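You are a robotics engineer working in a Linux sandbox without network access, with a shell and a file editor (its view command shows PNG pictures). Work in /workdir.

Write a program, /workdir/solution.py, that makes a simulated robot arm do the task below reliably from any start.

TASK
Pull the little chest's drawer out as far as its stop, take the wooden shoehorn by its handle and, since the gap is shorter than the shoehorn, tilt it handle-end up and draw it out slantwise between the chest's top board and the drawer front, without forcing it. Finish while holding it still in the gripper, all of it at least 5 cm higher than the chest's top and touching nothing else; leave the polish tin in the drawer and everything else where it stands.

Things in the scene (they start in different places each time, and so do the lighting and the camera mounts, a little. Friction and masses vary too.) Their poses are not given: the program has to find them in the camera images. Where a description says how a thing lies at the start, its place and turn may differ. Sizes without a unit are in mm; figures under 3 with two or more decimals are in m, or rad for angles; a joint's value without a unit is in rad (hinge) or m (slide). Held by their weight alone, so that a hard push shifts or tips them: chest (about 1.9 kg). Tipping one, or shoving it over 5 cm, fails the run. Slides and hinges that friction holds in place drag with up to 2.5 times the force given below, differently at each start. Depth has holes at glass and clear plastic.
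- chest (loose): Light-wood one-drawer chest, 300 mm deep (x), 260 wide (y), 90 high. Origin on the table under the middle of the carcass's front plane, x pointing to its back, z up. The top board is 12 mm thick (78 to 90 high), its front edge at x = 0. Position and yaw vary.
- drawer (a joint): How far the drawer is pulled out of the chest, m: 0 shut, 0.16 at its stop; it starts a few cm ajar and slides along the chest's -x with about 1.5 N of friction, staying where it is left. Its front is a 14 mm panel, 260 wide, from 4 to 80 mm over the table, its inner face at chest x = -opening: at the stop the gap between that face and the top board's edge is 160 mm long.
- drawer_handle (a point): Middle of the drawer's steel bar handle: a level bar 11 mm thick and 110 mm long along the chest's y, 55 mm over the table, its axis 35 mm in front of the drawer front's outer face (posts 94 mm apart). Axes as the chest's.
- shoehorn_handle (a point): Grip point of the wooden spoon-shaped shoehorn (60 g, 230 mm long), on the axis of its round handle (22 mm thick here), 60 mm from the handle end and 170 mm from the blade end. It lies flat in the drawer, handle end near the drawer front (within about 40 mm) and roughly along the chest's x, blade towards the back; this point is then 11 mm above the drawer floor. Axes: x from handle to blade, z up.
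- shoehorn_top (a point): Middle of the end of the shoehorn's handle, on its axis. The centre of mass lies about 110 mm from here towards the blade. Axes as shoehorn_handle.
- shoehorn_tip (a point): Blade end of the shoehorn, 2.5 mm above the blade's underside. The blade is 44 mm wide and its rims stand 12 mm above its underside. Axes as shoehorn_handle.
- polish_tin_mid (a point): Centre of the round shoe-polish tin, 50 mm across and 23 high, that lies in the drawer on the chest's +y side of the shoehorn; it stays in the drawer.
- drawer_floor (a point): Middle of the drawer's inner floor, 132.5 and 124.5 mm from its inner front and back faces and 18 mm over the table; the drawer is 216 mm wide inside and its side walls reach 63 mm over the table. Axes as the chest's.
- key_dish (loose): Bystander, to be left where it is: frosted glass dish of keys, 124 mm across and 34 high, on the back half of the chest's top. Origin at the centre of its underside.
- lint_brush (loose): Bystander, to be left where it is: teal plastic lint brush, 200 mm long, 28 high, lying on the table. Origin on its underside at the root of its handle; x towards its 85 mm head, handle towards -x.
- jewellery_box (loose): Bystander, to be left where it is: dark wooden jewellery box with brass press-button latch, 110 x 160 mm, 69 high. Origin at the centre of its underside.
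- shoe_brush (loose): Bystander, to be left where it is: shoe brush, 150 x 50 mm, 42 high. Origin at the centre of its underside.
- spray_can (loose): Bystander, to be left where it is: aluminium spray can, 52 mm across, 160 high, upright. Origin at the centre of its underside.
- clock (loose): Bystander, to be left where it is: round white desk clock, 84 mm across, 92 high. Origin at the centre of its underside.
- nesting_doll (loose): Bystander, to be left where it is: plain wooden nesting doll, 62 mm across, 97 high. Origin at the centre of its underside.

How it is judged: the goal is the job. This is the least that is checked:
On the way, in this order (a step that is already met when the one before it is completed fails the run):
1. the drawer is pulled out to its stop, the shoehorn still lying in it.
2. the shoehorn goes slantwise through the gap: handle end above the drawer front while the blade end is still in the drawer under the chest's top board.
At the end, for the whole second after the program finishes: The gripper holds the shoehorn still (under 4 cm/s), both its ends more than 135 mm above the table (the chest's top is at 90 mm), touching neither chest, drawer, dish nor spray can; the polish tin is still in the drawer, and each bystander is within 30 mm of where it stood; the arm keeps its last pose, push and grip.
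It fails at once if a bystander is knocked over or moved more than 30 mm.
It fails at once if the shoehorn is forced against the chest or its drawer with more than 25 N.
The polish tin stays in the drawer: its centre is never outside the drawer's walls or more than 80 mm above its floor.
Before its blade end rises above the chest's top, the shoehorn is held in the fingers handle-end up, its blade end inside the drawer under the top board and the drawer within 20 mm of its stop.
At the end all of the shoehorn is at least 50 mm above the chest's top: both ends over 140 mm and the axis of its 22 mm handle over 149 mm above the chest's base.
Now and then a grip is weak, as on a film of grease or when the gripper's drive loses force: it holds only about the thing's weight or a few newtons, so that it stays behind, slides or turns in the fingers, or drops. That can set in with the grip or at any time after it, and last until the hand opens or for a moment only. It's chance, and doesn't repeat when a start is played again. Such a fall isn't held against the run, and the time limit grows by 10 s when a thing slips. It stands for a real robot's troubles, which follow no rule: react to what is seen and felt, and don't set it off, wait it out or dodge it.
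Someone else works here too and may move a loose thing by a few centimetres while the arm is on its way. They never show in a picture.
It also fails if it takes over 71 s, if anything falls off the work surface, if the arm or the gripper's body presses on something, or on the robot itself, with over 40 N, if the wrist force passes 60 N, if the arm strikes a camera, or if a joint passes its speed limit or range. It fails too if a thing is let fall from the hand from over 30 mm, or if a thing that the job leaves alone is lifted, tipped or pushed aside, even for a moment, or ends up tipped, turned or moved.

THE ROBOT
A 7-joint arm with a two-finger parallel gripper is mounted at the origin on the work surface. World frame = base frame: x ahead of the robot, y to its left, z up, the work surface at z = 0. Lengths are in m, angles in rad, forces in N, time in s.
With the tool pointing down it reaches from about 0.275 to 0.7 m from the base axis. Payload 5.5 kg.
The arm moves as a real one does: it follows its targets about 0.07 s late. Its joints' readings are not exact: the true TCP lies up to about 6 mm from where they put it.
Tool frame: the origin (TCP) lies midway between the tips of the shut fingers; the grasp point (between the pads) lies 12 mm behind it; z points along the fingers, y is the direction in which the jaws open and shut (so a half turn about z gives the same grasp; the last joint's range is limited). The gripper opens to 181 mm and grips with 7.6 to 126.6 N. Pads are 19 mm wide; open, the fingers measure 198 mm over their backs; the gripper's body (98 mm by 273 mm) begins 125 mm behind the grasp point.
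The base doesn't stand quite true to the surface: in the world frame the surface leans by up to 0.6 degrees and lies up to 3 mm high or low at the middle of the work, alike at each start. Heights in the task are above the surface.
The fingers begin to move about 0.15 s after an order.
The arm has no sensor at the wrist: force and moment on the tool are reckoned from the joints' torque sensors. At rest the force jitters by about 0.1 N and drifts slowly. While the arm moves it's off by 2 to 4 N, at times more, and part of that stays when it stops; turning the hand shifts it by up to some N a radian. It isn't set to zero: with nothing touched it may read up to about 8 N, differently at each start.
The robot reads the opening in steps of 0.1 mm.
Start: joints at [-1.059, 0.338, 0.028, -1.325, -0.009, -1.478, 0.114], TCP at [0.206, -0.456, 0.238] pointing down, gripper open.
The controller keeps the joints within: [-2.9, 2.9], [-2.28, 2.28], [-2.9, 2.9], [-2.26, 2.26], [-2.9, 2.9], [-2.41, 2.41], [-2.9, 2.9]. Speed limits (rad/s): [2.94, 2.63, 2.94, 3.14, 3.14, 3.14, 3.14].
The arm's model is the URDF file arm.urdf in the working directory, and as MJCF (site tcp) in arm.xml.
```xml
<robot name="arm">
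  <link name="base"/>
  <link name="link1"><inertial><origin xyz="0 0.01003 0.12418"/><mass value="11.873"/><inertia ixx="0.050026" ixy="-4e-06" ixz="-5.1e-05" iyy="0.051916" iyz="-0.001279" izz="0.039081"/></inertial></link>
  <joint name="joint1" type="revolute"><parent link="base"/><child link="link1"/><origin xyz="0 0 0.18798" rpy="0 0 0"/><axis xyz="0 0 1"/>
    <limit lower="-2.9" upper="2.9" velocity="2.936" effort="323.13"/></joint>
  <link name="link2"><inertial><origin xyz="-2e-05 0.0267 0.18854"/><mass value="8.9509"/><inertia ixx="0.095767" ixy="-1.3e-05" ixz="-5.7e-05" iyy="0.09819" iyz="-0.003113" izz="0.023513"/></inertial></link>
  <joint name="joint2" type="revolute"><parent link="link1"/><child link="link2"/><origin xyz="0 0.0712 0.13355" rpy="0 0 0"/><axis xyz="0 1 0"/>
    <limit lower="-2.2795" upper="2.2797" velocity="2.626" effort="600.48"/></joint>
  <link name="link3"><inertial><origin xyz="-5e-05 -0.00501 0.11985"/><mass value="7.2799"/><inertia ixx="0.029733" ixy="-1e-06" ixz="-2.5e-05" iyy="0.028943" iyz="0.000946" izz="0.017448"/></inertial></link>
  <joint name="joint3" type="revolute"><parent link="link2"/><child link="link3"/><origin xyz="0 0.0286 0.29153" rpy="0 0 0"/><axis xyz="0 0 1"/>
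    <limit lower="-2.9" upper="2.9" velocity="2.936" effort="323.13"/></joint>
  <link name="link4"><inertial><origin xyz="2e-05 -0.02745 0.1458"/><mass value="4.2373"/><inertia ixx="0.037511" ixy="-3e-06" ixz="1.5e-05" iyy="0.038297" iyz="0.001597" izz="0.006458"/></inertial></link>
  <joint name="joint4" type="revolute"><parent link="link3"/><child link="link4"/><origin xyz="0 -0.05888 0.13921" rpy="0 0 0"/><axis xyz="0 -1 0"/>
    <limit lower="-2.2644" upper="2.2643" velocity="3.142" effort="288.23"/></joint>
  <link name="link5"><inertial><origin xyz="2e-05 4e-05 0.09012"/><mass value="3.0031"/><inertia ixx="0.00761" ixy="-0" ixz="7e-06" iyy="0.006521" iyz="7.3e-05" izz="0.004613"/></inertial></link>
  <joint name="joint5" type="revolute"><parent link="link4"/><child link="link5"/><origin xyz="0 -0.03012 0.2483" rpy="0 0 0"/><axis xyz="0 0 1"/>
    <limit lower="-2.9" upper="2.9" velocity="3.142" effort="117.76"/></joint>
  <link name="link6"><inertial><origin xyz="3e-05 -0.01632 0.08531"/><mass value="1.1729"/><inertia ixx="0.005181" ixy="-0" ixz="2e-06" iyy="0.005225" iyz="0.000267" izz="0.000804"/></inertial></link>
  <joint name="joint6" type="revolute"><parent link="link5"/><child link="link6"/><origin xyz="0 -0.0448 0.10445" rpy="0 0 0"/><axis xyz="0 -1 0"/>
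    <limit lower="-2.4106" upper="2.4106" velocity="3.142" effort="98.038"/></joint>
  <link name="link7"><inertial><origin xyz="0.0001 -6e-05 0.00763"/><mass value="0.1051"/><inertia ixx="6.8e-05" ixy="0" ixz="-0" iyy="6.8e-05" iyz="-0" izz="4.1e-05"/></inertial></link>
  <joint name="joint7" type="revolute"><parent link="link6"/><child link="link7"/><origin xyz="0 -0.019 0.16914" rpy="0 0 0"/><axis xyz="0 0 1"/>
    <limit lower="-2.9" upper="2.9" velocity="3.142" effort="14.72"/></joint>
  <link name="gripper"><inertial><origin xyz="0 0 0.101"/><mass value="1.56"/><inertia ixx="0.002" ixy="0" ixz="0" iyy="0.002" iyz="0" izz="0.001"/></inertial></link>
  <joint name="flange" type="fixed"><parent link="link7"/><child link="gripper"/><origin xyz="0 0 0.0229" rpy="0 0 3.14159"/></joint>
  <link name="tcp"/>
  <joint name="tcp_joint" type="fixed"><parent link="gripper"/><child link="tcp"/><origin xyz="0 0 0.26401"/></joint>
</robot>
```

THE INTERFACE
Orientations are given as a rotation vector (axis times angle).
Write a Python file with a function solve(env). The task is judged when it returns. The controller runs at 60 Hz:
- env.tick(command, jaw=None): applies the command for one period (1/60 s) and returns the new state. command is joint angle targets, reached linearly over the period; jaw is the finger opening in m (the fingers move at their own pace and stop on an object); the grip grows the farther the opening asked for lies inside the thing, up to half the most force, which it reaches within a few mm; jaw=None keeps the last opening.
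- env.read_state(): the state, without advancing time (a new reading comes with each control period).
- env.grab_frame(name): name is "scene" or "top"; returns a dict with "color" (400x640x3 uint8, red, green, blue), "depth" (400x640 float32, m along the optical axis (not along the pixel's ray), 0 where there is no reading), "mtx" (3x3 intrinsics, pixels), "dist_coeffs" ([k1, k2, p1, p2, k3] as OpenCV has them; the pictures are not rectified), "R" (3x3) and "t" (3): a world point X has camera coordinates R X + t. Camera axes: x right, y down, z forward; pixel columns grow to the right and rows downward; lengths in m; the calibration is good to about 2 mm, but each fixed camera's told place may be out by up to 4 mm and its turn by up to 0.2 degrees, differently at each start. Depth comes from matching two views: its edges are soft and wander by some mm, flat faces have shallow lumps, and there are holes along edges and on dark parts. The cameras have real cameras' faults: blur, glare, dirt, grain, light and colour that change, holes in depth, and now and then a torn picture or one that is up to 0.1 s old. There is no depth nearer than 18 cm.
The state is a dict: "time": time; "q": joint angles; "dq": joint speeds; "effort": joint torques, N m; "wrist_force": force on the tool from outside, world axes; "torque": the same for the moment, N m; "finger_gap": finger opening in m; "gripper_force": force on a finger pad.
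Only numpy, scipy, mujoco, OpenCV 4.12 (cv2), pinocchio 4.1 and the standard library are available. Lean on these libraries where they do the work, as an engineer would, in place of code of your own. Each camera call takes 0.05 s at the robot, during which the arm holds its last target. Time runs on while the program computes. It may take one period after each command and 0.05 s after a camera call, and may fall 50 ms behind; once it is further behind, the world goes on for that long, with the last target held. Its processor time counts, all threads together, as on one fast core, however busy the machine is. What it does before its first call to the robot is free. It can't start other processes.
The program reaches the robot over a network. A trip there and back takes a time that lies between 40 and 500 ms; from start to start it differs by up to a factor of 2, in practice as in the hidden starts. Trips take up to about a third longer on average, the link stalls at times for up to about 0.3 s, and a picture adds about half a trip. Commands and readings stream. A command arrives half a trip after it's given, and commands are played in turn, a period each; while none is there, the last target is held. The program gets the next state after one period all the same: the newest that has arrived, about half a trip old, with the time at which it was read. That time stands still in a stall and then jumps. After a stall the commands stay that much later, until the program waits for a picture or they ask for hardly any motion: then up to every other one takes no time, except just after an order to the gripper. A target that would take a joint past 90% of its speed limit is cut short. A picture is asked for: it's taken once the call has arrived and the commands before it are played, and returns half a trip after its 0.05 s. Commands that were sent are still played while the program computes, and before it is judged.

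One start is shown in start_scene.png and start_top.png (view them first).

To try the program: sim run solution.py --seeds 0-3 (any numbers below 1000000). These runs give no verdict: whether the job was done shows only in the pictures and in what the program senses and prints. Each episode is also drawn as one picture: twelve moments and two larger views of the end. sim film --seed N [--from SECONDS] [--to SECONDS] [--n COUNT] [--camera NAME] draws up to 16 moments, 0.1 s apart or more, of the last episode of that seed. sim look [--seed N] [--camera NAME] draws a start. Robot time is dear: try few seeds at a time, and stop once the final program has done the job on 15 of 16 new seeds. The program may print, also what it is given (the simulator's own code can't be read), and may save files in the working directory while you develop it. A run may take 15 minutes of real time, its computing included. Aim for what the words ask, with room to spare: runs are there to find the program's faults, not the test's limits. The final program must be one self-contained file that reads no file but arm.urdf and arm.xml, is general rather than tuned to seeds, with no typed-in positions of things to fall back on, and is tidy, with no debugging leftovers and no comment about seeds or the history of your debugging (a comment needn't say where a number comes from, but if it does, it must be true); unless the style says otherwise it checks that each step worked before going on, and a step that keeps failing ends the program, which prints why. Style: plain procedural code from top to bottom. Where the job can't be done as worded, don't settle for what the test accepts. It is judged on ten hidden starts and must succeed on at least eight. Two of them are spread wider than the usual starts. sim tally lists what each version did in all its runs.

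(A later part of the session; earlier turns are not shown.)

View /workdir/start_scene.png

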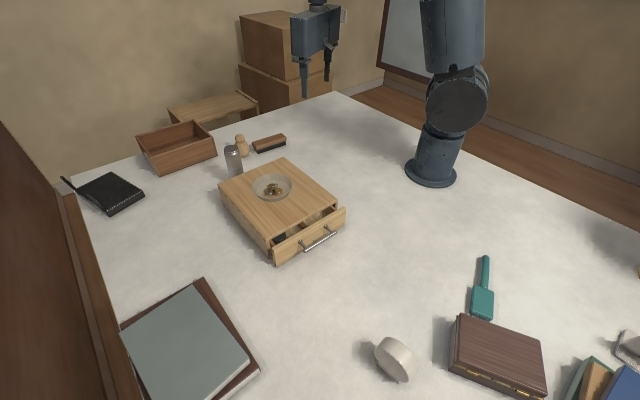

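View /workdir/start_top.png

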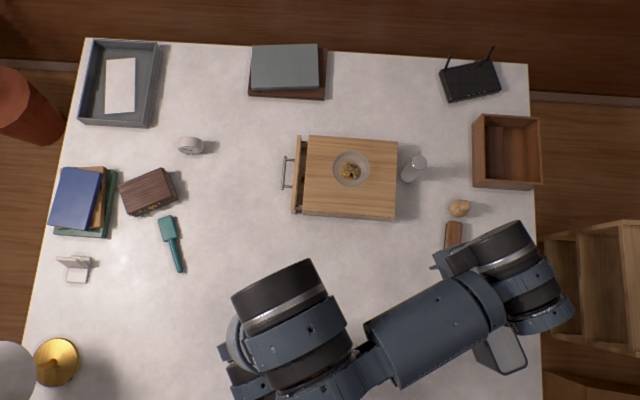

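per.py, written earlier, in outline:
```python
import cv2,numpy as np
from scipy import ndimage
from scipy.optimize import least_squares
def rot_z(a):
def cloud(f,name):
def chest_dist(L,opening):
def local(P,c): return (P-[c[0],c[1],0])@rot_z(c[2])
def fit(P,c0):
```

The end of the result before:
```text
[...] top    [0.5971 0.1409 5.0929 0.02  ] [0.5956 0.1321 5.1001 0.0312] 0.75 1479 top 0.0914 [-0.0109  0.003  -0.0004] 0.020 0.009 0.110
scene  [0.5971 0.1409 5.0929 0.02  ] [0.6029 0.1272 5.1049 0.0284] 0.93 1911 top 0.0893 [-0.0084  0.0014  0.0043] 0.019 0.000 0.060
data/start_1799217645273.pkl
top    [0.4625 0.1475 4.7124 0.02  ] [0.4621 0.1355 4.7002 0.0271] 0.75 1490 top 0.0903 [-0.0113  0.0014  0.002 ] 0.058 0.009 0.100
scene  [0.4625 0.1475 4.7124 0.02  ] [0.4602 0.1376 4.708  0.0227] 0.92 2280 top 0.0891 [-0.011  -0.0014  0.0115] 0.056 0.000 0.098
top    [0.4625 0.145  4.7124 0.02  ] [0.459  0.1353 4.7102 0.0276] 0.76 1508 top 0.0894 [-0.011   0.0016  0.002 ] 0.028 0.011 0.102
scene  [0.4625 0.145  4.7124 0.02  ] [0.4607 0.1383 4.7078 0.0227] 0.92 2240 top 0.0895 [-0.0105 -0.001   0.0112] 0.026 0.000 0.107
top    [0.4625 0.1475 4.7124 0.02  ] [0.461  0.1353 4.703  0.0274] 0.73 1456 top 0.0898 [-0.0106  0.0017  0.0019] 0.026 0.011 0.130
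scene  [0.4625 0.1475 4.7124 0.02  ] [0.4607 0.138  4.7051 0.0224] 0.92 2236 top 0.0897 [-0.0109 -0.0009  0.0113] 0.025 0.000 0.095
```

```bash
cd /workdir; cat > exp1.py <<'E'
import sys; sys.path.insert(0,'/workdir')
import numpy as np, mujoco, pickle, time, cv2
from scipy.spatial.transform import Rotation as Rot
from per import *
M=mujoco.MjModel.from_xml_path('arm.xml'); D=mujoco.MjData(M)
def fk(q):
    D.qpos[:]=q; mujoco.mj_kinematics(M,D); return D.site_xpos[0].copy(),D.site_xmat[0].reshape(3,3).copy()
def ik(p,R,q,n=3):
    q=q.copy(); J=np.zeros((6,7))
    for _ in range(n):
        p0,R0=fk(q); mujoco.mj_comPos(M,D); mujoco.mj_jacSite(M,D,J[:3],J[3:],0)
        e=np.r_[p-p0,cv2.Rodrigues(R@R0.T)[0].ravel()]; J[:,2]=0
        dq=J.T@np.linalg.solve(J@J.T+1e-5*np.eye(6),e); q+=dq*min(1,.3/max(1e-9,abs(dq).max()))
    return q
def down(yaw): return rot_z(yaw)@np.diag([1.,-1,-1])
def solve(env):
    log=[];frames=[]; S={'q':env.read_state()['q'].copy()}
    tag=['']
    def tick(q,jaw=None):
        S['q']=q; s=env.tick(q,jaw); log.append((tag[0],q.copy(),s)); return s
    def grab(n):
        f=env.grab_frame(n); f['name']=n; f['tag']=tag[0]; f['state']=env.read_state(); frames.append(f); return f
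    def wait(t,jaw=None):
        for _ in range(int(t*60)): s=tick(S['q'],jaw)
        return s
    def jm(p,R,T,jaw=None):
        q0=S['q']; g=q0.copy(); d=np.arctan2(p[1],p[0])-np.arctan2(*fk(q0)[0][1::-1]); g[0]+=d
        q1=ik(p,R,g,60); print(q1)
        for u in np.linspace(0,1,int(T*60)): tick(q0+(q1-q0)*(u**3*(10-15*u+6*u*u)),jaw)
    def lin(p,T,jaw=None):
        p0,R=fk(S['q'])
        for u in np.linspace(0,1,int(T*60)): tick(ik(p0+(p-p0)*(u**3*(10-15*u+6*u*u)),R,S['q'],2),jaw)
    def probe(d,dist,v,thr):
        p0,R=fk(S['q']); F=[]
        for i in range(int(dist/v*60)):
            s=tick(ik(p0+d*v*i/60,R,S['q'],2)); F.append(-s['wrist_force']@d)
            if i>40 and F[-1]-np.median(F[-30:-10])>thr: print('hit',fk(s['q'])[0],i); return s
        print('nohit'); return s
    print(fk(S['q']))
    c0,_=coarse(cloud(grab('top'),'top')[0]); c=fit(cloud(grab('scene'),'scene')[0],c0)[0]; print(c)
    W=lambda x,y,z: np.array([c[0],c[1],0])+rot_z(c[2])@[x,y,z]
    R=down(c[2]+np.pi/2)
    if R[0,0]*fk(S['q'])[1][0,0]<0 and 0: R=down(c[2]-np.pi/2)
    g=S['q'].copy(); p=W(-.15,0,.24); g[0]=np.arctan2(p[1],p[0])
    if (fk(g)[1][:,1]@R[:,1])<0: R=down(c[2]-np.pi/2)
    tag[0]='go'; jm(p,R,2.5,0.0)
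    tag[0]='high'; grab('scene');grab('top')
    c=fit(cloud(grab('scene'),'scene')[0],c)[0]; print(c)
    lin(W(-.15,0,.022),1.5); wait(.2)
    tag[0]='touch'; s=probe(np.array([0,0,-1.]),.035,.01,4); z0=fk(s['q'])[0][2]; wait(.4)
    tag[0]='up'; lin(W(-.15,0,z0+.01),.5); wait(.2); grab('scene');grab('top')
    lin(W(-.15,0,.12),1,.03); hx=-c[3]-.049
    tag[0]='hover'; lin(W(hx,0,.11),1); wait(.2); grab('scene');grab('scene');grab('top')
    c=fit(cloud(grab('scene'),'scene')[0],c)[0]; print(c); hx=-c[3]-.049
    tag[0]='desc'; lin(W(hx,0,.1),.5); lin(W(hx,0,z0+.043),2); grab('scene'); wait(.5,.016)
    tag[0]='pull'; lin(W(-.197,0,z0+.043),2.); 
    tag[0]='stop'; probe(-rot_z(c[2])[:,0],.03,.01,4); wait(.4); grab('scene')
    tag[0]='rel'; p=fk(S['q'])[0]+rot_z(c[2])[:,0]*.004; lin(p,.4); wait(.4,.03); lin(p+[0,0,.15],1.2)
    tag[0]='out'; grab('scene'); grab('top')
    R=R@rot_z(np.pi/2*(1 if S['q'][6]<0 else -1))
    tag[0]='park'; jm(np.array([.25,.4,.25]),R,2,.045); grab('scene'); grab('top'); grab('scene'); grab('top')
    tag[0]='over'; jm(W(-.09,0,.2),R,2); grab('scene'); grab('top'); lin(W(-.09,0,.11),1); wait(.2); grab('scene'); grab('top')
    pickle.dump((log,frames),open('data/exp_%d.pkl'%abs(frames[0]['t'][0]*1e5),'wb'))
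E
sim run exp1.py --seeds 1-3; ls data pics
```

```text
seed 1: ran (31.98 s, 0.32 s of it while the program computed)
  peaks (forces smoothed over 0.04 s; joint_speed as a share of its limit): {'wrist_N': 33.46, 'joint_speed': 0.41}
  printed:
    (array([ 0.20599505, -0.45527442,  0.23804093]), array([[ 4.12188956e-01, -9.11098306e-01, -3.75187955e-04],
           [-9.11097807e-01, -4.12189124e-01,  9.55432069e-04],
           [-1.02514093e-03, -5.19856242e-05, -9.99999473e-01]]))
    [0.60300814 0.12667837 5.10678932 0.04021115]
    [ 0.52732199  0.61780864  0.0280812  -0.88265996 -0.01630507 -1.64130052
      0.1546687 ]
    [0.603108   0.1268483  5.10521558 0.04058886]
    hit [ 0.54550621  0.2656615  -0.0030686 ] 160
    [0.60311445 0.12707273 5.10387627 0.04060324]
    nohit
    [ 1.10391134  0.2683674   0.0280812  -1.38807678 -0.00747235 -1.48525157
     -0.83356769]
    [ 0.4277424   0.61607246  0.0280812  -0.9991152  -0.01624071 -1.52659664
     -1.51381331]
seed 2: ran (29.48 s, 0.25 s of it while the program computed)
  peaks (forces smoothed over 0.04 s; joint_speed as a share of its limit): {'wrist_N': 47.22, 'joint_speed': 0.36}
  printed:
    (array([ 0.20601956, -0.45529015,  0.2380499 ]), array([[ 4.12222318e-01, -9.11083213e-01, -3.72211715e-04],
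           [-9.11082764e-01, -4.12222485e-01,  9.05371306e-04],
           [-9.78302637e-04, -3.40985810e-05, -9.99999521e-01]]))
    [ 0.48051513 -0.1354369   4.59315173  0.03414719]
    [ 0.11409317  0.33433187  0.02809827 -1.32614854 -0.00925613 -1.48123841
      0.26070417]
    [ 0.48148484 -0.13540704  4.59558642  0.03430379]
    hit [ 0.49897711  0.0136563  -0.00247298] 156
    [ 0.48266094 -0.13442543  4.59178609  0.03363154]
    hit [0.50715609 0.06872024 0.04055381] 56
    [ 1.10389831  0.26836353  0.02809827 -1.38808086 -0.0074765  -1.48525193
     -0.31992911]
    [-0.00395985  0.34092255  0.02809827 -1.43149068 -0.00958745 -1.36931336
     -1.42711926]
seed 3: stopped at 8.50 s: the force at the wrist passed 60 N (8.5 s, 0.19 s of it while the program computed)
  peaks (forces smoothed over 0.04 s; joint_speed as a share of its limit): {'wrist_N': 60.53, 'joint_speed': 0.36}
  printed:
    (array([ 0.20601076, -0.45526866,  0.23804839]), array([[ 4.12163016e-01, -9.11110055e-01, -3.41942400e-04],
           [-9.11109550e-01, -4.12163149e-01,  9.62815456e-04],
           [-1.01816690e-03, -8.52899355e-05, -9.99999478e-01]]))
    [ 0.50403278 -0.02501427  4.88682422  0.02360433]
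    [ 0.33913258  0.32227931  0.02807176 -1.34304593 -0.00892986 -1.47638951
      0.19216902]
    [ 0.50385119 -0.02557232  4.88971185  0.02387742]
    hit [ 0.47745409  0.12198903 -0.00216646] 162
seed 1 drawn, picture: /workdir/pics/film_7_1.png
seed 2 drawn, picture: /workdir/pics/film_7_2.png
seed 3 drawn, picture: /workdir/pics/film_7_3.png
3 run
data:
exp_4743.pkl
exp_6547.pkl
start_1799217644567.pkl
start_1799217644851.pkl
start_1799217644884.pkl
start_1799217645273.pkl

pics:
film_7_1.png
film_7_2.png
film_7_3.png
look_1.png
look_10.png
look_11.png
look_12.png
look_13.png
look_14.png
look_15.png
look_16.png
look_17.png
look_18.png
look_19.png
look_2.png
look_20.png
look_21.png
look_22.png
look_23.png
look_24.png
look_3.png
look_4.png
look_5.png
look_6.png
look_7.png
look_8.png
look_9.png
```

```bash
cd /workdir; cat > pl.py <<'E'
import pickle,numpy as np,sys
from exp1 import fk
np.set_printoptions(precision=2,suppress=True,linewidth=200)
for fn in sys.argv[1:]:
    log,fr=pickle.load(open(fn,'rb'))
    print(fn)
    tags=[l[0] for l in log]
    for t,step in (('touch',3),('pull',8),('stop',5)):
        I=[i for i,x in enumerate(tags) if x==t]
        if t=='touch': I=I[:125:15]+I[125::2]; step=1
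        for i in I[::step]:
            _,q,s=log[i]; print(t,'%.3f'%s['time'],fk(q)[0]*1e3,fk(s['q'])[0]*1e3,s['wrist_force'],s['torque'],round(s['finger_gap'],4),round(s['gripper_force'],1))
E
python3 pl.py data/exp*; python3 -c "import matplotlib"
```

View /workdir/pics/film_7_1.png

```text
data/exp_4743.pkl
touch 5.217 [498.97  13.57  22.  ] [499.16  13.96  22.85] [-0.45  1.06 -3.33] [ 0.18 -0.07 -0.03] 0.0005 0.0
touch 5.467 [498.97  13.57  19.5 ] [500.07  13.87  22.1 ] [-0.09  1.21 -2.49] [ 0.17 -0.17 -0.08] 0.0005 0.0
touch 5.717 [498.97  13.57  17.  ] [498.88  13.7   18.39] [-0.29  0.8  -2.33] [ 0.12 -0.05 -0.03] 0.0005 0.0
touch 5.967 [498.97  13.57  14.5 ] [498.99  13.69  15.98] [-0.68  1.39 -1.7 ] [ 0.06 -0.07 -0.06] 0.0005 0.0
touch 6.217 [498.97  13.57  12.  ] [498.96  13.67  13.45] [ 0.4   1.23 -2.27] [ 0.07 -0.04  0.01] 0.0005 0.0
touch 6.467 [498.97  13.57   9.5 ] [498.96  13.69  10.97] [-0.38  0.65 -3.23] [ 0.19 -0.08 -0.04] 0.0005 0.0
touch 6.717 [498.97  13.57   7.  ] [498.93  13.68   8.47] [ 0.01  0.88 -3.74] [ 0.25 -0.08 -0.03] 0.0005 0.0
touch 6.967 [498.97  13.57   4.5 ] [498.98  13.64   5.96] [ 0.21  1.2  -2.99] [ 0.16 -0.04 -0.03] 0.0005 0.0
touch 7.217 [498.97  13.57   2.  ] [498.96  13.66   3.45] [-1.19  1.49 -2.29] [ 0.1  -0.1  -0.12] 0.0005 0.0
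touch 7.300 [498.97  13.57   1.17] [498.95  13.66   2.63] [-1.37  1.09 -2.35] [ 0.11 -0.09 -0.13] 0.0005 0.0
touch 7.333 [498.97  13.57   0.83] [498.97  13.69   2.31] [-1.41  1.59 -3.03] [ 0.14 -0.12 -0.14] 0.0005 0.0
touch 7.367 [498.97  13.57   0.5 ] [498.95  13.68   1.97] [-1.3   2.24 -2.72] [ 0.08 -0.09 -0.11] 0.0005 0.0
touch 7.400 [498.97  13.57   0.17] [498.99  13.69   1.62] [-1.14  2.23 -2.54] [ 0.09 -0.09 -0.12] 0.0005 0.0
touch 7.433 [498.97  13.57  -0.17] [498.95  13.67   1.28] [-0.71  1.88 -2.52] [ 0.1  -0.06 -0.09] 0.0005 0.0
touch 7.467 [498.97  13.57  -0.5 ] [498.97  13.65   0.96] [-1.19  2.13 -2.99] [ 0.13 -0.11 -0.14] 0.0005 0.0
touch 7.500 [498.97  13.57  -0.83] [498.93  13.69   0.6 ] [-1.47  1.96 -2.97] [ 0.15 -0.11 -0.16] 0.0005 0.0
touch 7.533 [498.97  13.57  -1.17] [498.96  13.7    0.3 ] [-0.91  1.22 -2.96] [ 0.15 -0.09 -0.1 ] 0.0005 0.0
touch 7.567 [498.97  13.57  -1.5 ] [498.94  13.63  -0.06] [-1.94  1.71 -2.8 ] [ 0.14 -0.15 -0.16] 0.0005 0.0
touch 7.600 [498.97  13.57  -1.83] [498.93  13.65  -0.39] [-1.18  1.55 -2.67] [ 0.13 -0.09 -0.09] 0.0005 0.0
touch 7.633 [498.97  13.57  -2.17] [498.97  13.67  -0.73] [-1.39  1.31 -3.19] [ 0.16 -0.11 -0.11] 0.0005 0.0
touch 7.667 [498.97  13.57  -2.5 ] [498.96  13.66  -1.05] [-1.04  1.33 -3.48] [ 0.19 -0.13 -0.1 ] 0.0005 0.0
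touch 7.700 [498.97  13.57  -2.83] [498.95  13.64  -1.37] [-0.79  1.1  -3.87] [ 0.24 -0.1  -0.08] 0.0005 0.0
touch 7.733 [498.97  13.57  -3.17] [498.98  13.66  -1.71] [-0.7   1.07 -3.65] [ 0.21 -0.11 -0.09] 0.0005 0.0
touch 7.767 [498.97  13.57  -3.5 ] [498.96  13.66  -2.03] [-0.95  1.21 -3.57] [ 0.21 -0.11 -0.1 ] 0.0005 0.0
touch 7.800 [498.97  13.57  -3.83] [498.97  13.64  -2.36] [-1.15  1.69 -1.97] [ 0.26 -0.06 -0.11] 0.0005 1.1
touch 7.833 [498.97  13.57  -4.  ] [498.99  13.62  -2.57] [-4.37  3.96 23.79] [ 0.97  1.01 -0.08] 0.0005 13.9
touch 7.867 [498.97  13.57  -4.  ] [498.98  13.62  -2.63] [-6.34  5.8  37.41] [ 1.47  1.49 -0.08] 0.0005 20.6
touch 7.900 [498.97  13.57  -4.  ] [498.99  13.64  -2.61] [-8.79  5.83 39.8 ] [ 1.53  2.15 -0.07] 0.0005 21.9
touch 7.933 [498.97  13.57  -4.  ] [499.    13.59  -2.63] [-10.41   5.54  41.61] [ 1.51  2.67 -0.07] 0.0005 22.6
touch 7.967 [498.97  13.57  -4.  ] [499.01  13.64  -2.62] [-10.67   5.72  41.92] [ 1.52  2.82 -0.07] 0.0005 22.8
touch 8.000 [498.97  13.57  -4.  ] [498.99  13.59  -2.62] [-10.86   5.56  41.96] [ 1.52  2.88 -0.06] 0.0005 22.8
touch 8.033 [498.97  13.57  -4.  ] [498.99  13.64  -2.64] [-11.08   5.69  42.29] [ 1.52  2.9  -0.08] 0.0005 22.9
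touch 8.067 [498.97  13.57  -4.  ] [499.    13.65  -2.65] [-11.15   5.88  42.1 ] [ 1.53  2.91 -0.07] 0.0005 22.9
touch 8.100 [498.97  13.57  -4.  ] [499.01  13.61  -2.63] [-11.12   5.54  42.31] [ 1.52  2.91 -0.08] 0.0005 22.9
touch 8.133 [498.97  13.57  -4.  ] [499.01  13.61  -2.64] [-11.2    5.69  42.12] [ 1.51  2.92 -0.08] 0.0005 22.9
touch 8.167 [498.97  13.57  -4.  ] [499.01  13.62  -2.63] [-11.07   5.62  42.09] [ 1.52  2.91 -0.06] 0.0005 22.9
touch 8.200 [498.97  13.57  -4.  ] [499.01  13.67  -2.63] [-11.01   5.77  42.27] [ 1.51  2.92 -0.07] 0.0005 22.9
pull 15.483 [492.6  -52.39  40.53] [492.64 -52.68  40.59] [-0.93 -0.11 -4.77] [-0.38  0.32 -0.02] 0.0161 1.1
pull 15.617 [492.64 -52.08  40.53] [492.63 -52.71  40.59] [-1.04  0.22 -4.86] [-0.38  0.32 -0.02] 0.016 1.1
pull 15.750 [492.87 -50.16  40.53] [492.65 -52.45  40.59] [-1.82 -0.42 -5.18] [-0.38  0.3  -0.07] 0.016 1.2
pull 15.883 [493.42 -45.67  40.53] [492.88 -50.75  40.61] [-0.73  0.07 -4.81] [-0.55  0.11 -0.07] 0.016 1.2
pull 16.017 [494.31 -38.26  40.53] [493.33 -46.69  40.62] [ 0.84 -2.72 -3.62] [-0.67 -0.46 -0.07] 0.016 1.3
pull 16.150 [495.55 -28.09  40.53] [493.82 -39.58  40.41] [ 1.18 -3.04 -2.06] [-0.57 -0.43  0.02] 0.016 1.4
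pull 16.283 [497.05 -15.69  40.53] [494.16 -29.58  39.78] [ 2.35 -3.68 -2.61] [-0.53 -0.44  0.08] 0.016 1.4
pull 16.408 [498.73  -1.87  40.53] [494.26 -18.18  38.98] [ 1.39 -2.67 -2.49] [-0.58 -0.54 -0.  ] 0.016 1.4
pull 16.550 [500.45  12.39  40.53] [496.61  -3.44  39.13] [-1.27 -2.26 -4.95] [-0.56  0.49  0.02] 0.016 1.5
pull 16.683 [502.11  26.09  40.53] [499.39  11.01  39.75] [-1.75 -2.97 -6.5 ] [-0.41  0.44  0.01] 0.016 1.4
pull 16.817 [503.59  38.25  40.53] [501.56  24.9   40.13] [-2.56 -2.93 -6.17] [-0.41  0.31 -0.09] 0.016 1.4
pull 16.942 [504.78  48.1   40.53] [503.25  36.65  40.32] [-1.76 -2.36 -5.69] [-0.41  0.26 -0.05] 0.016 1.3
pull 17.083 [505.63  55.14  40.53] [504.7   47.5   40.39] [-1.24 -1.34 -6.37] [-0.39  0.17 -0.03] 0.016 1.3
pull 17.217 [506.14  59.28  40.53] [505.63  54.79  40.45] [-1.28 -1.18 -6.59] [-0.33  0.06 -0.07] 0.016 1.2
pull 17.350 [506.34  60.93  40.53] [506.21  59.15  40.49] [-1.08 -0.97 -5.52] [-0.38 -0.01 -0.09] 0.016 1.1
stop 17.483 [506.36  61.14  40.53] [506.46  60.88  40.53] [-0.2  -1.56 -7.5 ] [-0.21 -0.05 -0.01] 0.016 1.1
stop 17.567 [506.46  61.97  40.53] [506.49  61.11  40.55] [-0.17 -1.68 -7.18] [-0.24 -0.07 -0.01] 0.016 1.1
stop 17.650 [506.56  62.8   40.53] [506.44  61.1   40.56] [ 0.81 -2.5  -6.97] [-0.4  -0.25  0.01] 0.016 1.2
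stop 17.733 [506.66  63.63  40.53] [506.51  61.78  40.64] [-0.82 -1.58 -6.57] [-0.25  0.09 -0.03] 0.016 1.1
stop 17.817 [506.76  64.45  40.53] [506.61  62.75  40.69] [-1.37 -1.72 -5.99] [-0.34  0.11 -0.09] 0.016 1.2
stop 17.900 [506.86  65.28  40.53] [506.73  63.75  40.6 ] [-1.7  -1.44 -2.84] [-0.33  0.13 -0.07] 0.016 1.1
stop 17.983 [506.96  66.11  40.53] [506.9   64.67  40.6 ] [-1.36 -1.31 -2.23] [-0.37  0.14 -0.05] 0.016 1.1
stop 18.067 [507.06  66.93  40.53] [507.    65.51  40.61] [-0.69 -2.07 -1.63] [-0.41  0.13 -0.02] 0.016 1.1
stop 18.150 [507.16  67.76  40.53] [507.11  66.37  40.6 ] [-0.57 -1.56 -1.87] [-0.42  0.1   0.  ] 0.016 1.1
stop 18.233 [507.26  68.59  40.53] [507.2   67.21  40.6 ] [-0.06 -1.08 -0.46] [-0.52  0.09  0.  ] 0.016 1.1
stop 18.317 [507.36  69.42  40.53] [507.28  68.04  40.59] [-0.16 -0.7  -0.57] [-0.53  0.04 -0.05] 0.016 1.1
stop 18.400 [507.47  70.24  40.53] [507.18  68.62  40.56] [-0.92 -3.96  0.99] [-1.47  0.15 -0.05] 0.016 2.9
stop 18.483 [507.49  70.41  40.53] [507.2   69.29  40.57] [-1.52 -5.13  1.35] [-1.69  0.2  -0.07] 0.0161 3.3
stop 18.567 [507.49  70.41  40.53] [507.33  70.08  40.58] [-1.29 -3.96  0.53] [-1.47  0.19 -0.08] 0.0161 3.0
stop 18.650 [507.49  70.41  40.53] [507.35  70.25  40.57] [-1.38 -4.46  1.09] [-1.56  0.16 -0.06] 0.0161 3.1
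stop 18.733 [507.49  70.41  40.53] [507.35  70.24  40.55] [-1.34 -4.49  0.95] [-1.54  0.16 -0.07] 0.0161 3.1
stop 18.817 [507.49  70.41  40.53] [507.36  70.25  40.55] [-1.28 -4.56  1.01] [-1.55  0.14 -0.08] 0.0161 3.1
data/exp_6547.pkl
touch 5.292 [545.69 265.42  22.  ] [545.92 265.93  22.26] [1.59 6.72 0.83] [ 0.15 -0.12  0.55] 0.0005 0.0
touch 5.542 [545.69 265.42  19.5 ] [545.97 265.69  21.69] [2.06 6.59 0.85] [ 0.15 -0.11  0.52] 0.0005 0.0
touch 5.792 [545.69 265.42  17.  ] [545.9  265.69  19.27] [1.18 5.07 0.79] [ 0.12 -0.12  0.42] 0.0005 0.0
touch 6.042 [545.69 265.42  14.5 ] [545.62 265.55  16.14] [0.66 5.28 0.17] [ 0.12 -0.03  0.43] 0.0005 0.0
touch 6.292 [545.69 265.42  12.  ] [545.82 265.39  13.69] [-0.53  6.22 -0.59] [0.11 0.06 0.51] 0.0005 0.0
touch 6.542 [545.69 265.42   9.5 ] [545.74 265.38  11.13] [ 1.06  5.82 -0.66] [0.11 0.01 0.48] 0.0005 0.0
touch 6.792 [545.69 265.42   7.  ] [545.7  265.47   8.64] [ 2.02  5.72 -0.18] [ 0.13 -0.04  0.46] 0.0005 0.0
touch 7.042 [545.69 265.42   4.5 ] [545.65 265.47   6.09] [ 2.97  5.69 -0.38] [ 0.12 -0.05  0.46] 0.0005 0.0
touch 7.292 [545.69 265.42   2.  ] [545.65 265.52   3.64] [ 1.35  4.72 -0.  ] [ 0.1  -0.04  0.4 ] 0.0005 0.0
touch 7.383 [545.69 265.42   1.17] [545.63 265.58   2.7 ] [1.3  4.34 0.38] [ 0.08 -0.06  0.34] 0.0005 0.0
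touch 7.417 [545.69 265.42   0.83] [545.63 265.56   2.36] [0.66 4.51 0.05] [ 0.08 -0.04  0.37] 0.0005 0.0
touch 7.442 [545.69 265.42   0.5 ] [545.59 265.56   2.11] [ 0.31  4.75 -0.24] [0.09 0.   0.42] 0.0005 0.0
touch 7.475 [545.69 265.42   0.17] [545.59 265.56   1.77] [ 0.4   4.88 -0.22] [0.1  0.01 0.41] 0.0005 0.0
touch 7.508 [545.69 265.42  -0.17] [545.61 265.58   1.45] [0.3  5.   0.29] [ 0.1  -0.02  0.43] 0.0005 0.0
touch 7.542 [545.69 265.42  -0.5 ] [545.63 265.64   1.13] [ 0.33  5.21 -0.05] [ 0.11 -0.01  0.44] 0.0005 0.0
touch 7.575 [545.69 265.42  -0.83] [545.58 265.61   0.77] [0.57 5.05 0.45] [ 0.11 -0.06  0.42] 0.0005 0.0
touch 7.617 [545.69 265.42  -1.17] [545.57 265.58   0.35] [ 0.58  5.58 -0.44] [0.12 0.   0.45] 0.0005 0.0
touch 7.642 [545.69 265.42  -1.5 ] [545.59 265.58   0.11] [1.52 4.8  0.07] [ 0.1  -0.05  0.4 ] 0.0005 0.0
touch 7.683 [545.69 265.42  -1.83] [545.57 265.64  -0.32] [1.66 4.82 0.19] [ 0.1  -0.05  0.41] 0.0005 0.0
touch 7.708 [545.69 265.42  -2.17] [545.6  265.6   -0.54] [1.82 5.31 0.21] [ 0.1  -0.06  0.41] 0.0005 0.0
touch 7.750 [545.69 265.42  -2.5 ] [545.56 265.63  -0.99] [2.1  4.64 0.72] [ 0.11 -0.11  0.41] 0.0005 0.0
touch 7.775 [545.69 265.42  -2.83] [545.54 265.63  -1.26] [2.13 5.2  0.77] [ 0.12 -0.13  0.42] 0.0005 0.0
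touch 7.808 [545.69 265.42  -3.17] [545.58 265.66  -1.55] [2.25 5.09 0.54] [ 0.12 -0.12  0.38] 0.0005 0.0
touch 7.842 [545.69 265.42  -3.5 ] [545.59 265.65  -1.87] [1.82 5.36 0.33] [ 0.11 -0.08  0.42] 0.0005 0.0
touch 7.875 [545.69 265.42  -3.83] [545.54 265.68  -2.24] [2.3  4.95 0.22] [ 0.11 -0.1   0.39] 0.0005 0.0
touch 7.908 [545.69 265.42  -4.17] [545.57 265.69  -2.55] [ 1.99  4.69 -0.  ] [ 0.09 -0.06  0.38] 0.0005 0.0
touch 7.942 [545.69 265.42  -4.5 ] [545.53 265.65  -2.92] [2.22 4.34 0.41] [ 0.09 -0.09  0.36] 0.0005 0.0
touch 7.975 [545.69 265.42  -4.67] [545.55 265.66  -3.16] [-0.23  4.19 17.93] [0.12 0.76 0.32] 0.0005 8.7
touch 8.008 [545.69 265.42  -4.67] [545.57 265.64  -3.19] [-3.24  6.62 28.87] [0.8  1.62 0.34] 0.0005 14.1
touch 8.042 [545.69 265.42  -4.67] [545.61 265.61  -3.19] [-5.41  6.27 30.41] [0.81 2.25 0.34] 0.0005 14.8
touch 8.075 [545.69 265.42  -4.67] [545.59 265.67  -3.2 ] [-6.89  5.89 31.53] [0.58 2.68 0.34] 0.0005 15.3
touch 8.108 [545.69 265.42  -4.67] [545.61 265.66  -3.19] [-7.82  5.26 32.06] [0.45 2.93 0.34] 0.0005 15.6
touch 8.142 [545.69 265.42  -4.67] [545.58 265.63  -3.22] [-8.    5.29 32.46] [0.39 2.99 0.34] 0.0005 15.7
touch 8.175 [545.69 265.42  -4.67] [545.63 265.65  -3.2 ] [-8.19  5.38 32.58] [0.38 3.01 0.36] 0.0005 15.8
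touch 8.217 [545.69 265.42  -4.67] [545.6  265.65  -3.2 ] [-8.2   5.32 32.3 ] [0.37 3.02 0.34] 0.0005 15.8
touch 8.242 [545.69 265.42  -4.67] [545.62 265.61  -3.19] [-8.33  5.12 32.56] [0.38 3.04 0.34] 0.0005 15.8
touch 8.275 [545.69 265.42  -4.67] [545.6  265.65  -3.21] [-8.41  5.18 32.33] [0.37 3.04 0.35] 0.0005 15.8
touch 8.308 [545.69 265.42  -4.67] [545.62 265.64  -3.19] [-8.21  5.28 32.62] [0.35 3.04 0.34] 0.0005 15.8
touch 8.342 [545.69 265.42  -4.67] [545.6  265.65  -3.21] [-7.93  5.09 32.5 ] [0.38 3.03 0.36] 0.0005 15.8
pull 15.775 [568.93 209.9   39.93] [568.97 209.85  40.02] [1.01 1.73 1.73] [-0.8  -0.08  0.4 ] 0.0161 1.6
pull 15.900 [568.81 210.17  39.93] [568.97 209.87  40.02] [0.91 1.66 1.86] [-0.8  -0.09  0.38] 0.016 1.6
pull 16.033 [568.12 211.85  39.93] [568.98 209.83  40.05] [0.41 1.59 1.66] [-0.82 -0.1   0.4 ] 0.016 1.6
pull 16.167 [566.5  215.78  39.93] [569.   209.9   40.04] [1.48 1.59 1.89] [-0.77 -0.22  0.37] 0.016 1.6
pull 16.300 [563.83 222.25  39.93] [568.08 212.21  39.82] [2.24 1.58 2.09] [-0.89 -0.31  0.43] 0.016 1.8
pull 16.433 [560.15 231.15  39.93] [565.31 218.84  39.59] [3.9  0.74 2.62] [-0.83 -0.59  0.32] 0.016 1.8
pull 16.567 [555.68 241.99  39.93] [561.41 228.07  39.47] [3.68 1.15 2.07] [-0.79 -0.6   0.36] 0.016 1.9
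pull 16.700 [550.69 254.07  39.93] [556.86 238.97  39.47] [3.39 0.82 2.89] [-0.75 -0.78  0.31] 0.016 1.9
pull 16.833 [545.54 266.54  39.93] [551.4  251.18  39.42] [3.84 2.59 2.19] [-0.66 -0.79  0.46] 0.016 1.8
pull 16.967 [540.6  278.52  39.93] [545.66 263.44  39.43] [3.79 0.94 2.54] [-0.74 -0.73  0.32] 0.016 1.9
pull 17.100 [536.21 289.15  39.93] [539.78 275.24  38.55] [3.21 2.37 1.3 ] [-0.78 -0.43  0.43] 0.016 1.8
pull 17.233 [532.65 297.76  39.93] [535.56 286.46  38.71] [ 2.17  1.89 -3.62] [-0.85 -0.09  0.44] 0.016 1.8
pull 17.367 [530.11 303.92  39.93] [532.35 295.87  38.94] [ 3.79  1.5  -5.13] [-0.84 -0.04  0.37] 0.016 1.7
pull 17.508 [528.62 307.54  39.93] [529.9  303.18  39.45] [ 2.3   0.84 -4.56] [-0.83 -0.02  0.31] 0.016 1.7
pull 17.633 [528.02 308.98  39.93] [528.54 307.12  39.7 ] [ 1.82  2.23 -4.15] [-0.78  0.    0.42] 0.016 1.6
stop 17.775 [527.95 309.17  39.93] [527.87 308.97  39.8 ] [ 1.56  3.02 -4.27] [-0.75  0.04  0.49] 0.016 1.6
stop 17.850 [527.63 309.94  39.93] [527.78 309.18  39.82] [ 1.94  3.15 -3.75] [-0.75 -0.02  0.5 ] 0.016 1.6
stop 17.933 [527.31 310.71  39.93] [527.83 309.14  39.84] [ 1.58  3.34 -3.63] [-0.75 -0.01  0.51] 0.016 1.6
stop 18.017 [526.99 311.48  39.93] [527.71 309.72  40.  ] [ 1.36  2.54 -3.83] [-0.8  -0.03  0.5 ] 0.016 1.6
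stop 18.100 [526.67 312.25  39.93] [527.49 310.67  40.24] [ 2.08  2.19 -3.63] [-0.79 -0.02  0.45] 0.016 1.6
stop 18.183 [526.36 313.02  39.93] [527.13 311.58  40.14] [2.08 1.23 0.24] [-0.84 -0.08  0.35] 0.016 1.6
stop 18.267 [526.04 313.79  39.93] [526.75 312.45  40.04] [1.86 0.32 2.34] [-0.9  0.   0.3] 0.016 1.6
stop 18.350 [525.72 314.56  39.93] [526.42 313.28  40.05] [1.92 0.51 2.92] [-0.88 -0.09  0.32] 0.016 1.6
stop 18.433 [525.4  315.33  39.93] [526.09 314.08  40.07] [1.32 0.71 2.43] [-0.87 -0.11  0.33] 0.016 1.6
stop 18.517 [525.08 316.1   39.93] [525.75 314.84  40.01] [1.65 1.09 2.59] [-0.83 -0.17  0.34] 0.016 1.6
stop 18.608 [524.77 316.87  39.93] [525.43 315.7   40.02] [2.39 1.3  2.11] [-0.79 -0.22  0.33] 0.016 1.6
stop 18.683 [524.45 317.64  39.93] [525.15 316.36  40.01] [3.22 1.18 2.16] [-0.77 -0.33  0.33] 0.016 1.6
stop 18.767 [524.13 318.41  39.93] [524.83 317.14  39.99] [3.63 1.25 1.97] [-0.76 -0.32  0.31] 0.016 1.6
stop 18.850 [523.81 319.18  39.93] [524.5  317.89  39.96] [4.19 0.78 2.17] [-0.72 -0.42  0.27] 0.016 1.6
stop 18.933 [523.49 319.95  39.93] [524.17 318.67  39.95] [3.84 0.16 2.6 ] [-0.74 -0.5   0.23] 0.016 1.6
stop 19.017 [523.18 320.72  39.93] [523.84 319.46  39.98] [4.17 0.12 2.32] [-0.72 -0.57  0.22] 0.016 1.6
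stop 19.100 [522.86 321.49  39.93] [523.55 320.21  39.96] [4.51 0.5  2.06] [-0.68 -0.6   0.23] 0.016 1.6
stop 19.183 [522.54 322.26  39.93] [523.21 320.99  39.96] [4.11 0.58 2.57] [-0.65 -0.69  0.26] 0.016 1.6
stop 19.267 [522.22 323.03  39.93] [522.86 321.73  39.97] [4.57 0.62 2.04] [-0.65 -0.67  0.28] 0.016 1.6
stop 19.350 [521.9  323.8   39.93] [522.48 322.47  39.92] [5.4  1.3  1.61] [-0.65 -0.65  0.29] 0.016 1.6
stop 19.433 [521.59 324.57  39.93] [522.18 323.22  39.95] [5.08 0.97 1.41] [-0.64 -0.62  0.26] 0.016 1.6
stop 19.517 [521.27 325.34  39.93] [521.81 323.97  39.91] [5.05 0.43 1.88] [-0.65 -0.64  0.24] 0.016 1.6
stop 19.600 [520.95 326.11  39.93] [521.5  324.79  39.91] [4.75 0.85 1.95] [-0.66 -0.65  0.28] 0.016 1.6
stop 19.683 [520.63 326.88  39.93] [521.17 325.52  39.89] [3.57 0.96 2.06] [-0.64 -0.66  0.3 ] 0.016 1.6
stop 19.767 [520.32 327.66  39.93] [520.72 326.08  39.91] [ 3.61 -1.91  2.24] [-1.42 -0.58  0.27] 0.016 2.9
stop 19.850 [520.   328.43  39.93] [520.33 326.61  39.89] [ 3.7  -2.5   3.17] [-1.49 -0.52  0.23] 0.0161 2.9
stop 19.933 [519.68 329.2   39.93] [520.06 327.34  39.91] [ 3.8  -2.34  3.21] [-1.5  -0.54  0.25] 0.0161 3.0
stop 20.017 [519.36 329.97  39.93] [519.76 328.11  39.91] [ 3.86 -2.16  3.09] [-1.5  -0.55  0.26] 0.0161 3.0
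stop 20.100 [519.04 330.74  39.93] [519.42 328.91  39.9 ] [ 3.46 -1.94  2.55] [-1.5  -0.51  0.28] 0.0161 3.0
stop 20.183 [518.73 331.51  39.93] [519.12 329.64  39.91] [ 3.72 -1.99  3.17] [-1.47 -0.55  0.3 ] 0.0161 3.0
stop 20.267 [518.41 332.28  39.93] [518.78 330.46  39.91] [ 3.55 -1.95  2.65] [-1.52 -0.52  0.26] 0.0161 3.0
stop 20.350 [518.09 333.05  39.93] [518.44 331.22  39.91] [ 3.59 -1.37  2.43] [-1.49 -0.47  0.33] 0.0161 3.0
stop 20.442 [517.77 333.82  39.93] [518.12 332.03  39.9 ] [ 4.38 -1.33  2.64] [-1.49 -0.51  0.33] 0.0161 3.0
stop 20.517 [517.45 334.59  39.93] [517.81 332.77  39.92] [ 4.01 -1.49  3.26] [-1.5  -0.57  0.32] 0.0161 3.0
stop 20.600 [517.14 335.36  39.93] [517.5  333.51  39.9 ] [ 4.31 -2.09  3.95] [-1.53 -0.62  0.26] 0.0161 3.0
stop 20.683 [516.82 336.13  39.93] [517.18 334.32  39.92] [ 4.17 -2.98  4.7 ] [-1.54 -0.66  0.19] 0.0161 3.0
stop 20.775 [516.56 336.74  39.93] [516.82 335.17  39.91] [ 3.56 -2.62  4.97] [-1.53 -0.69  0.23] 0.0161 3.0
stop 20.850 [516.56 336.74  39.93] [516.54 335.85  39.94] [ 3.71 -2.83  4.17] [-1.54 -0.62  0.21] 0.0161 3.0
stop 20.933 [516.56 336.74  39.93] [516.3  336.54  39.92] [ 3.65 -1.96  4.32] [-1.47 -0.58  0.26] 0.0161 2.9
stop 21.017 [516.56 336.74  39.93] [516.27 336.64  39.93] [ 3.89 -2.27  4.82] [-1.46 -0.62  0.28] 0.0161 2.9
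stop 21.100 [516.56 336.74  39.93] [516.27 336.65  39.94] [ 3.95 -2.23  4.78] [-1.49 -0.63  0.26] 0.0161 3.0
Traceback (most recent call last):
  File "<string>", line 1, in <module>
    import matplotlib
ModuleNotFoundError: No module named 'matplotlib'
```

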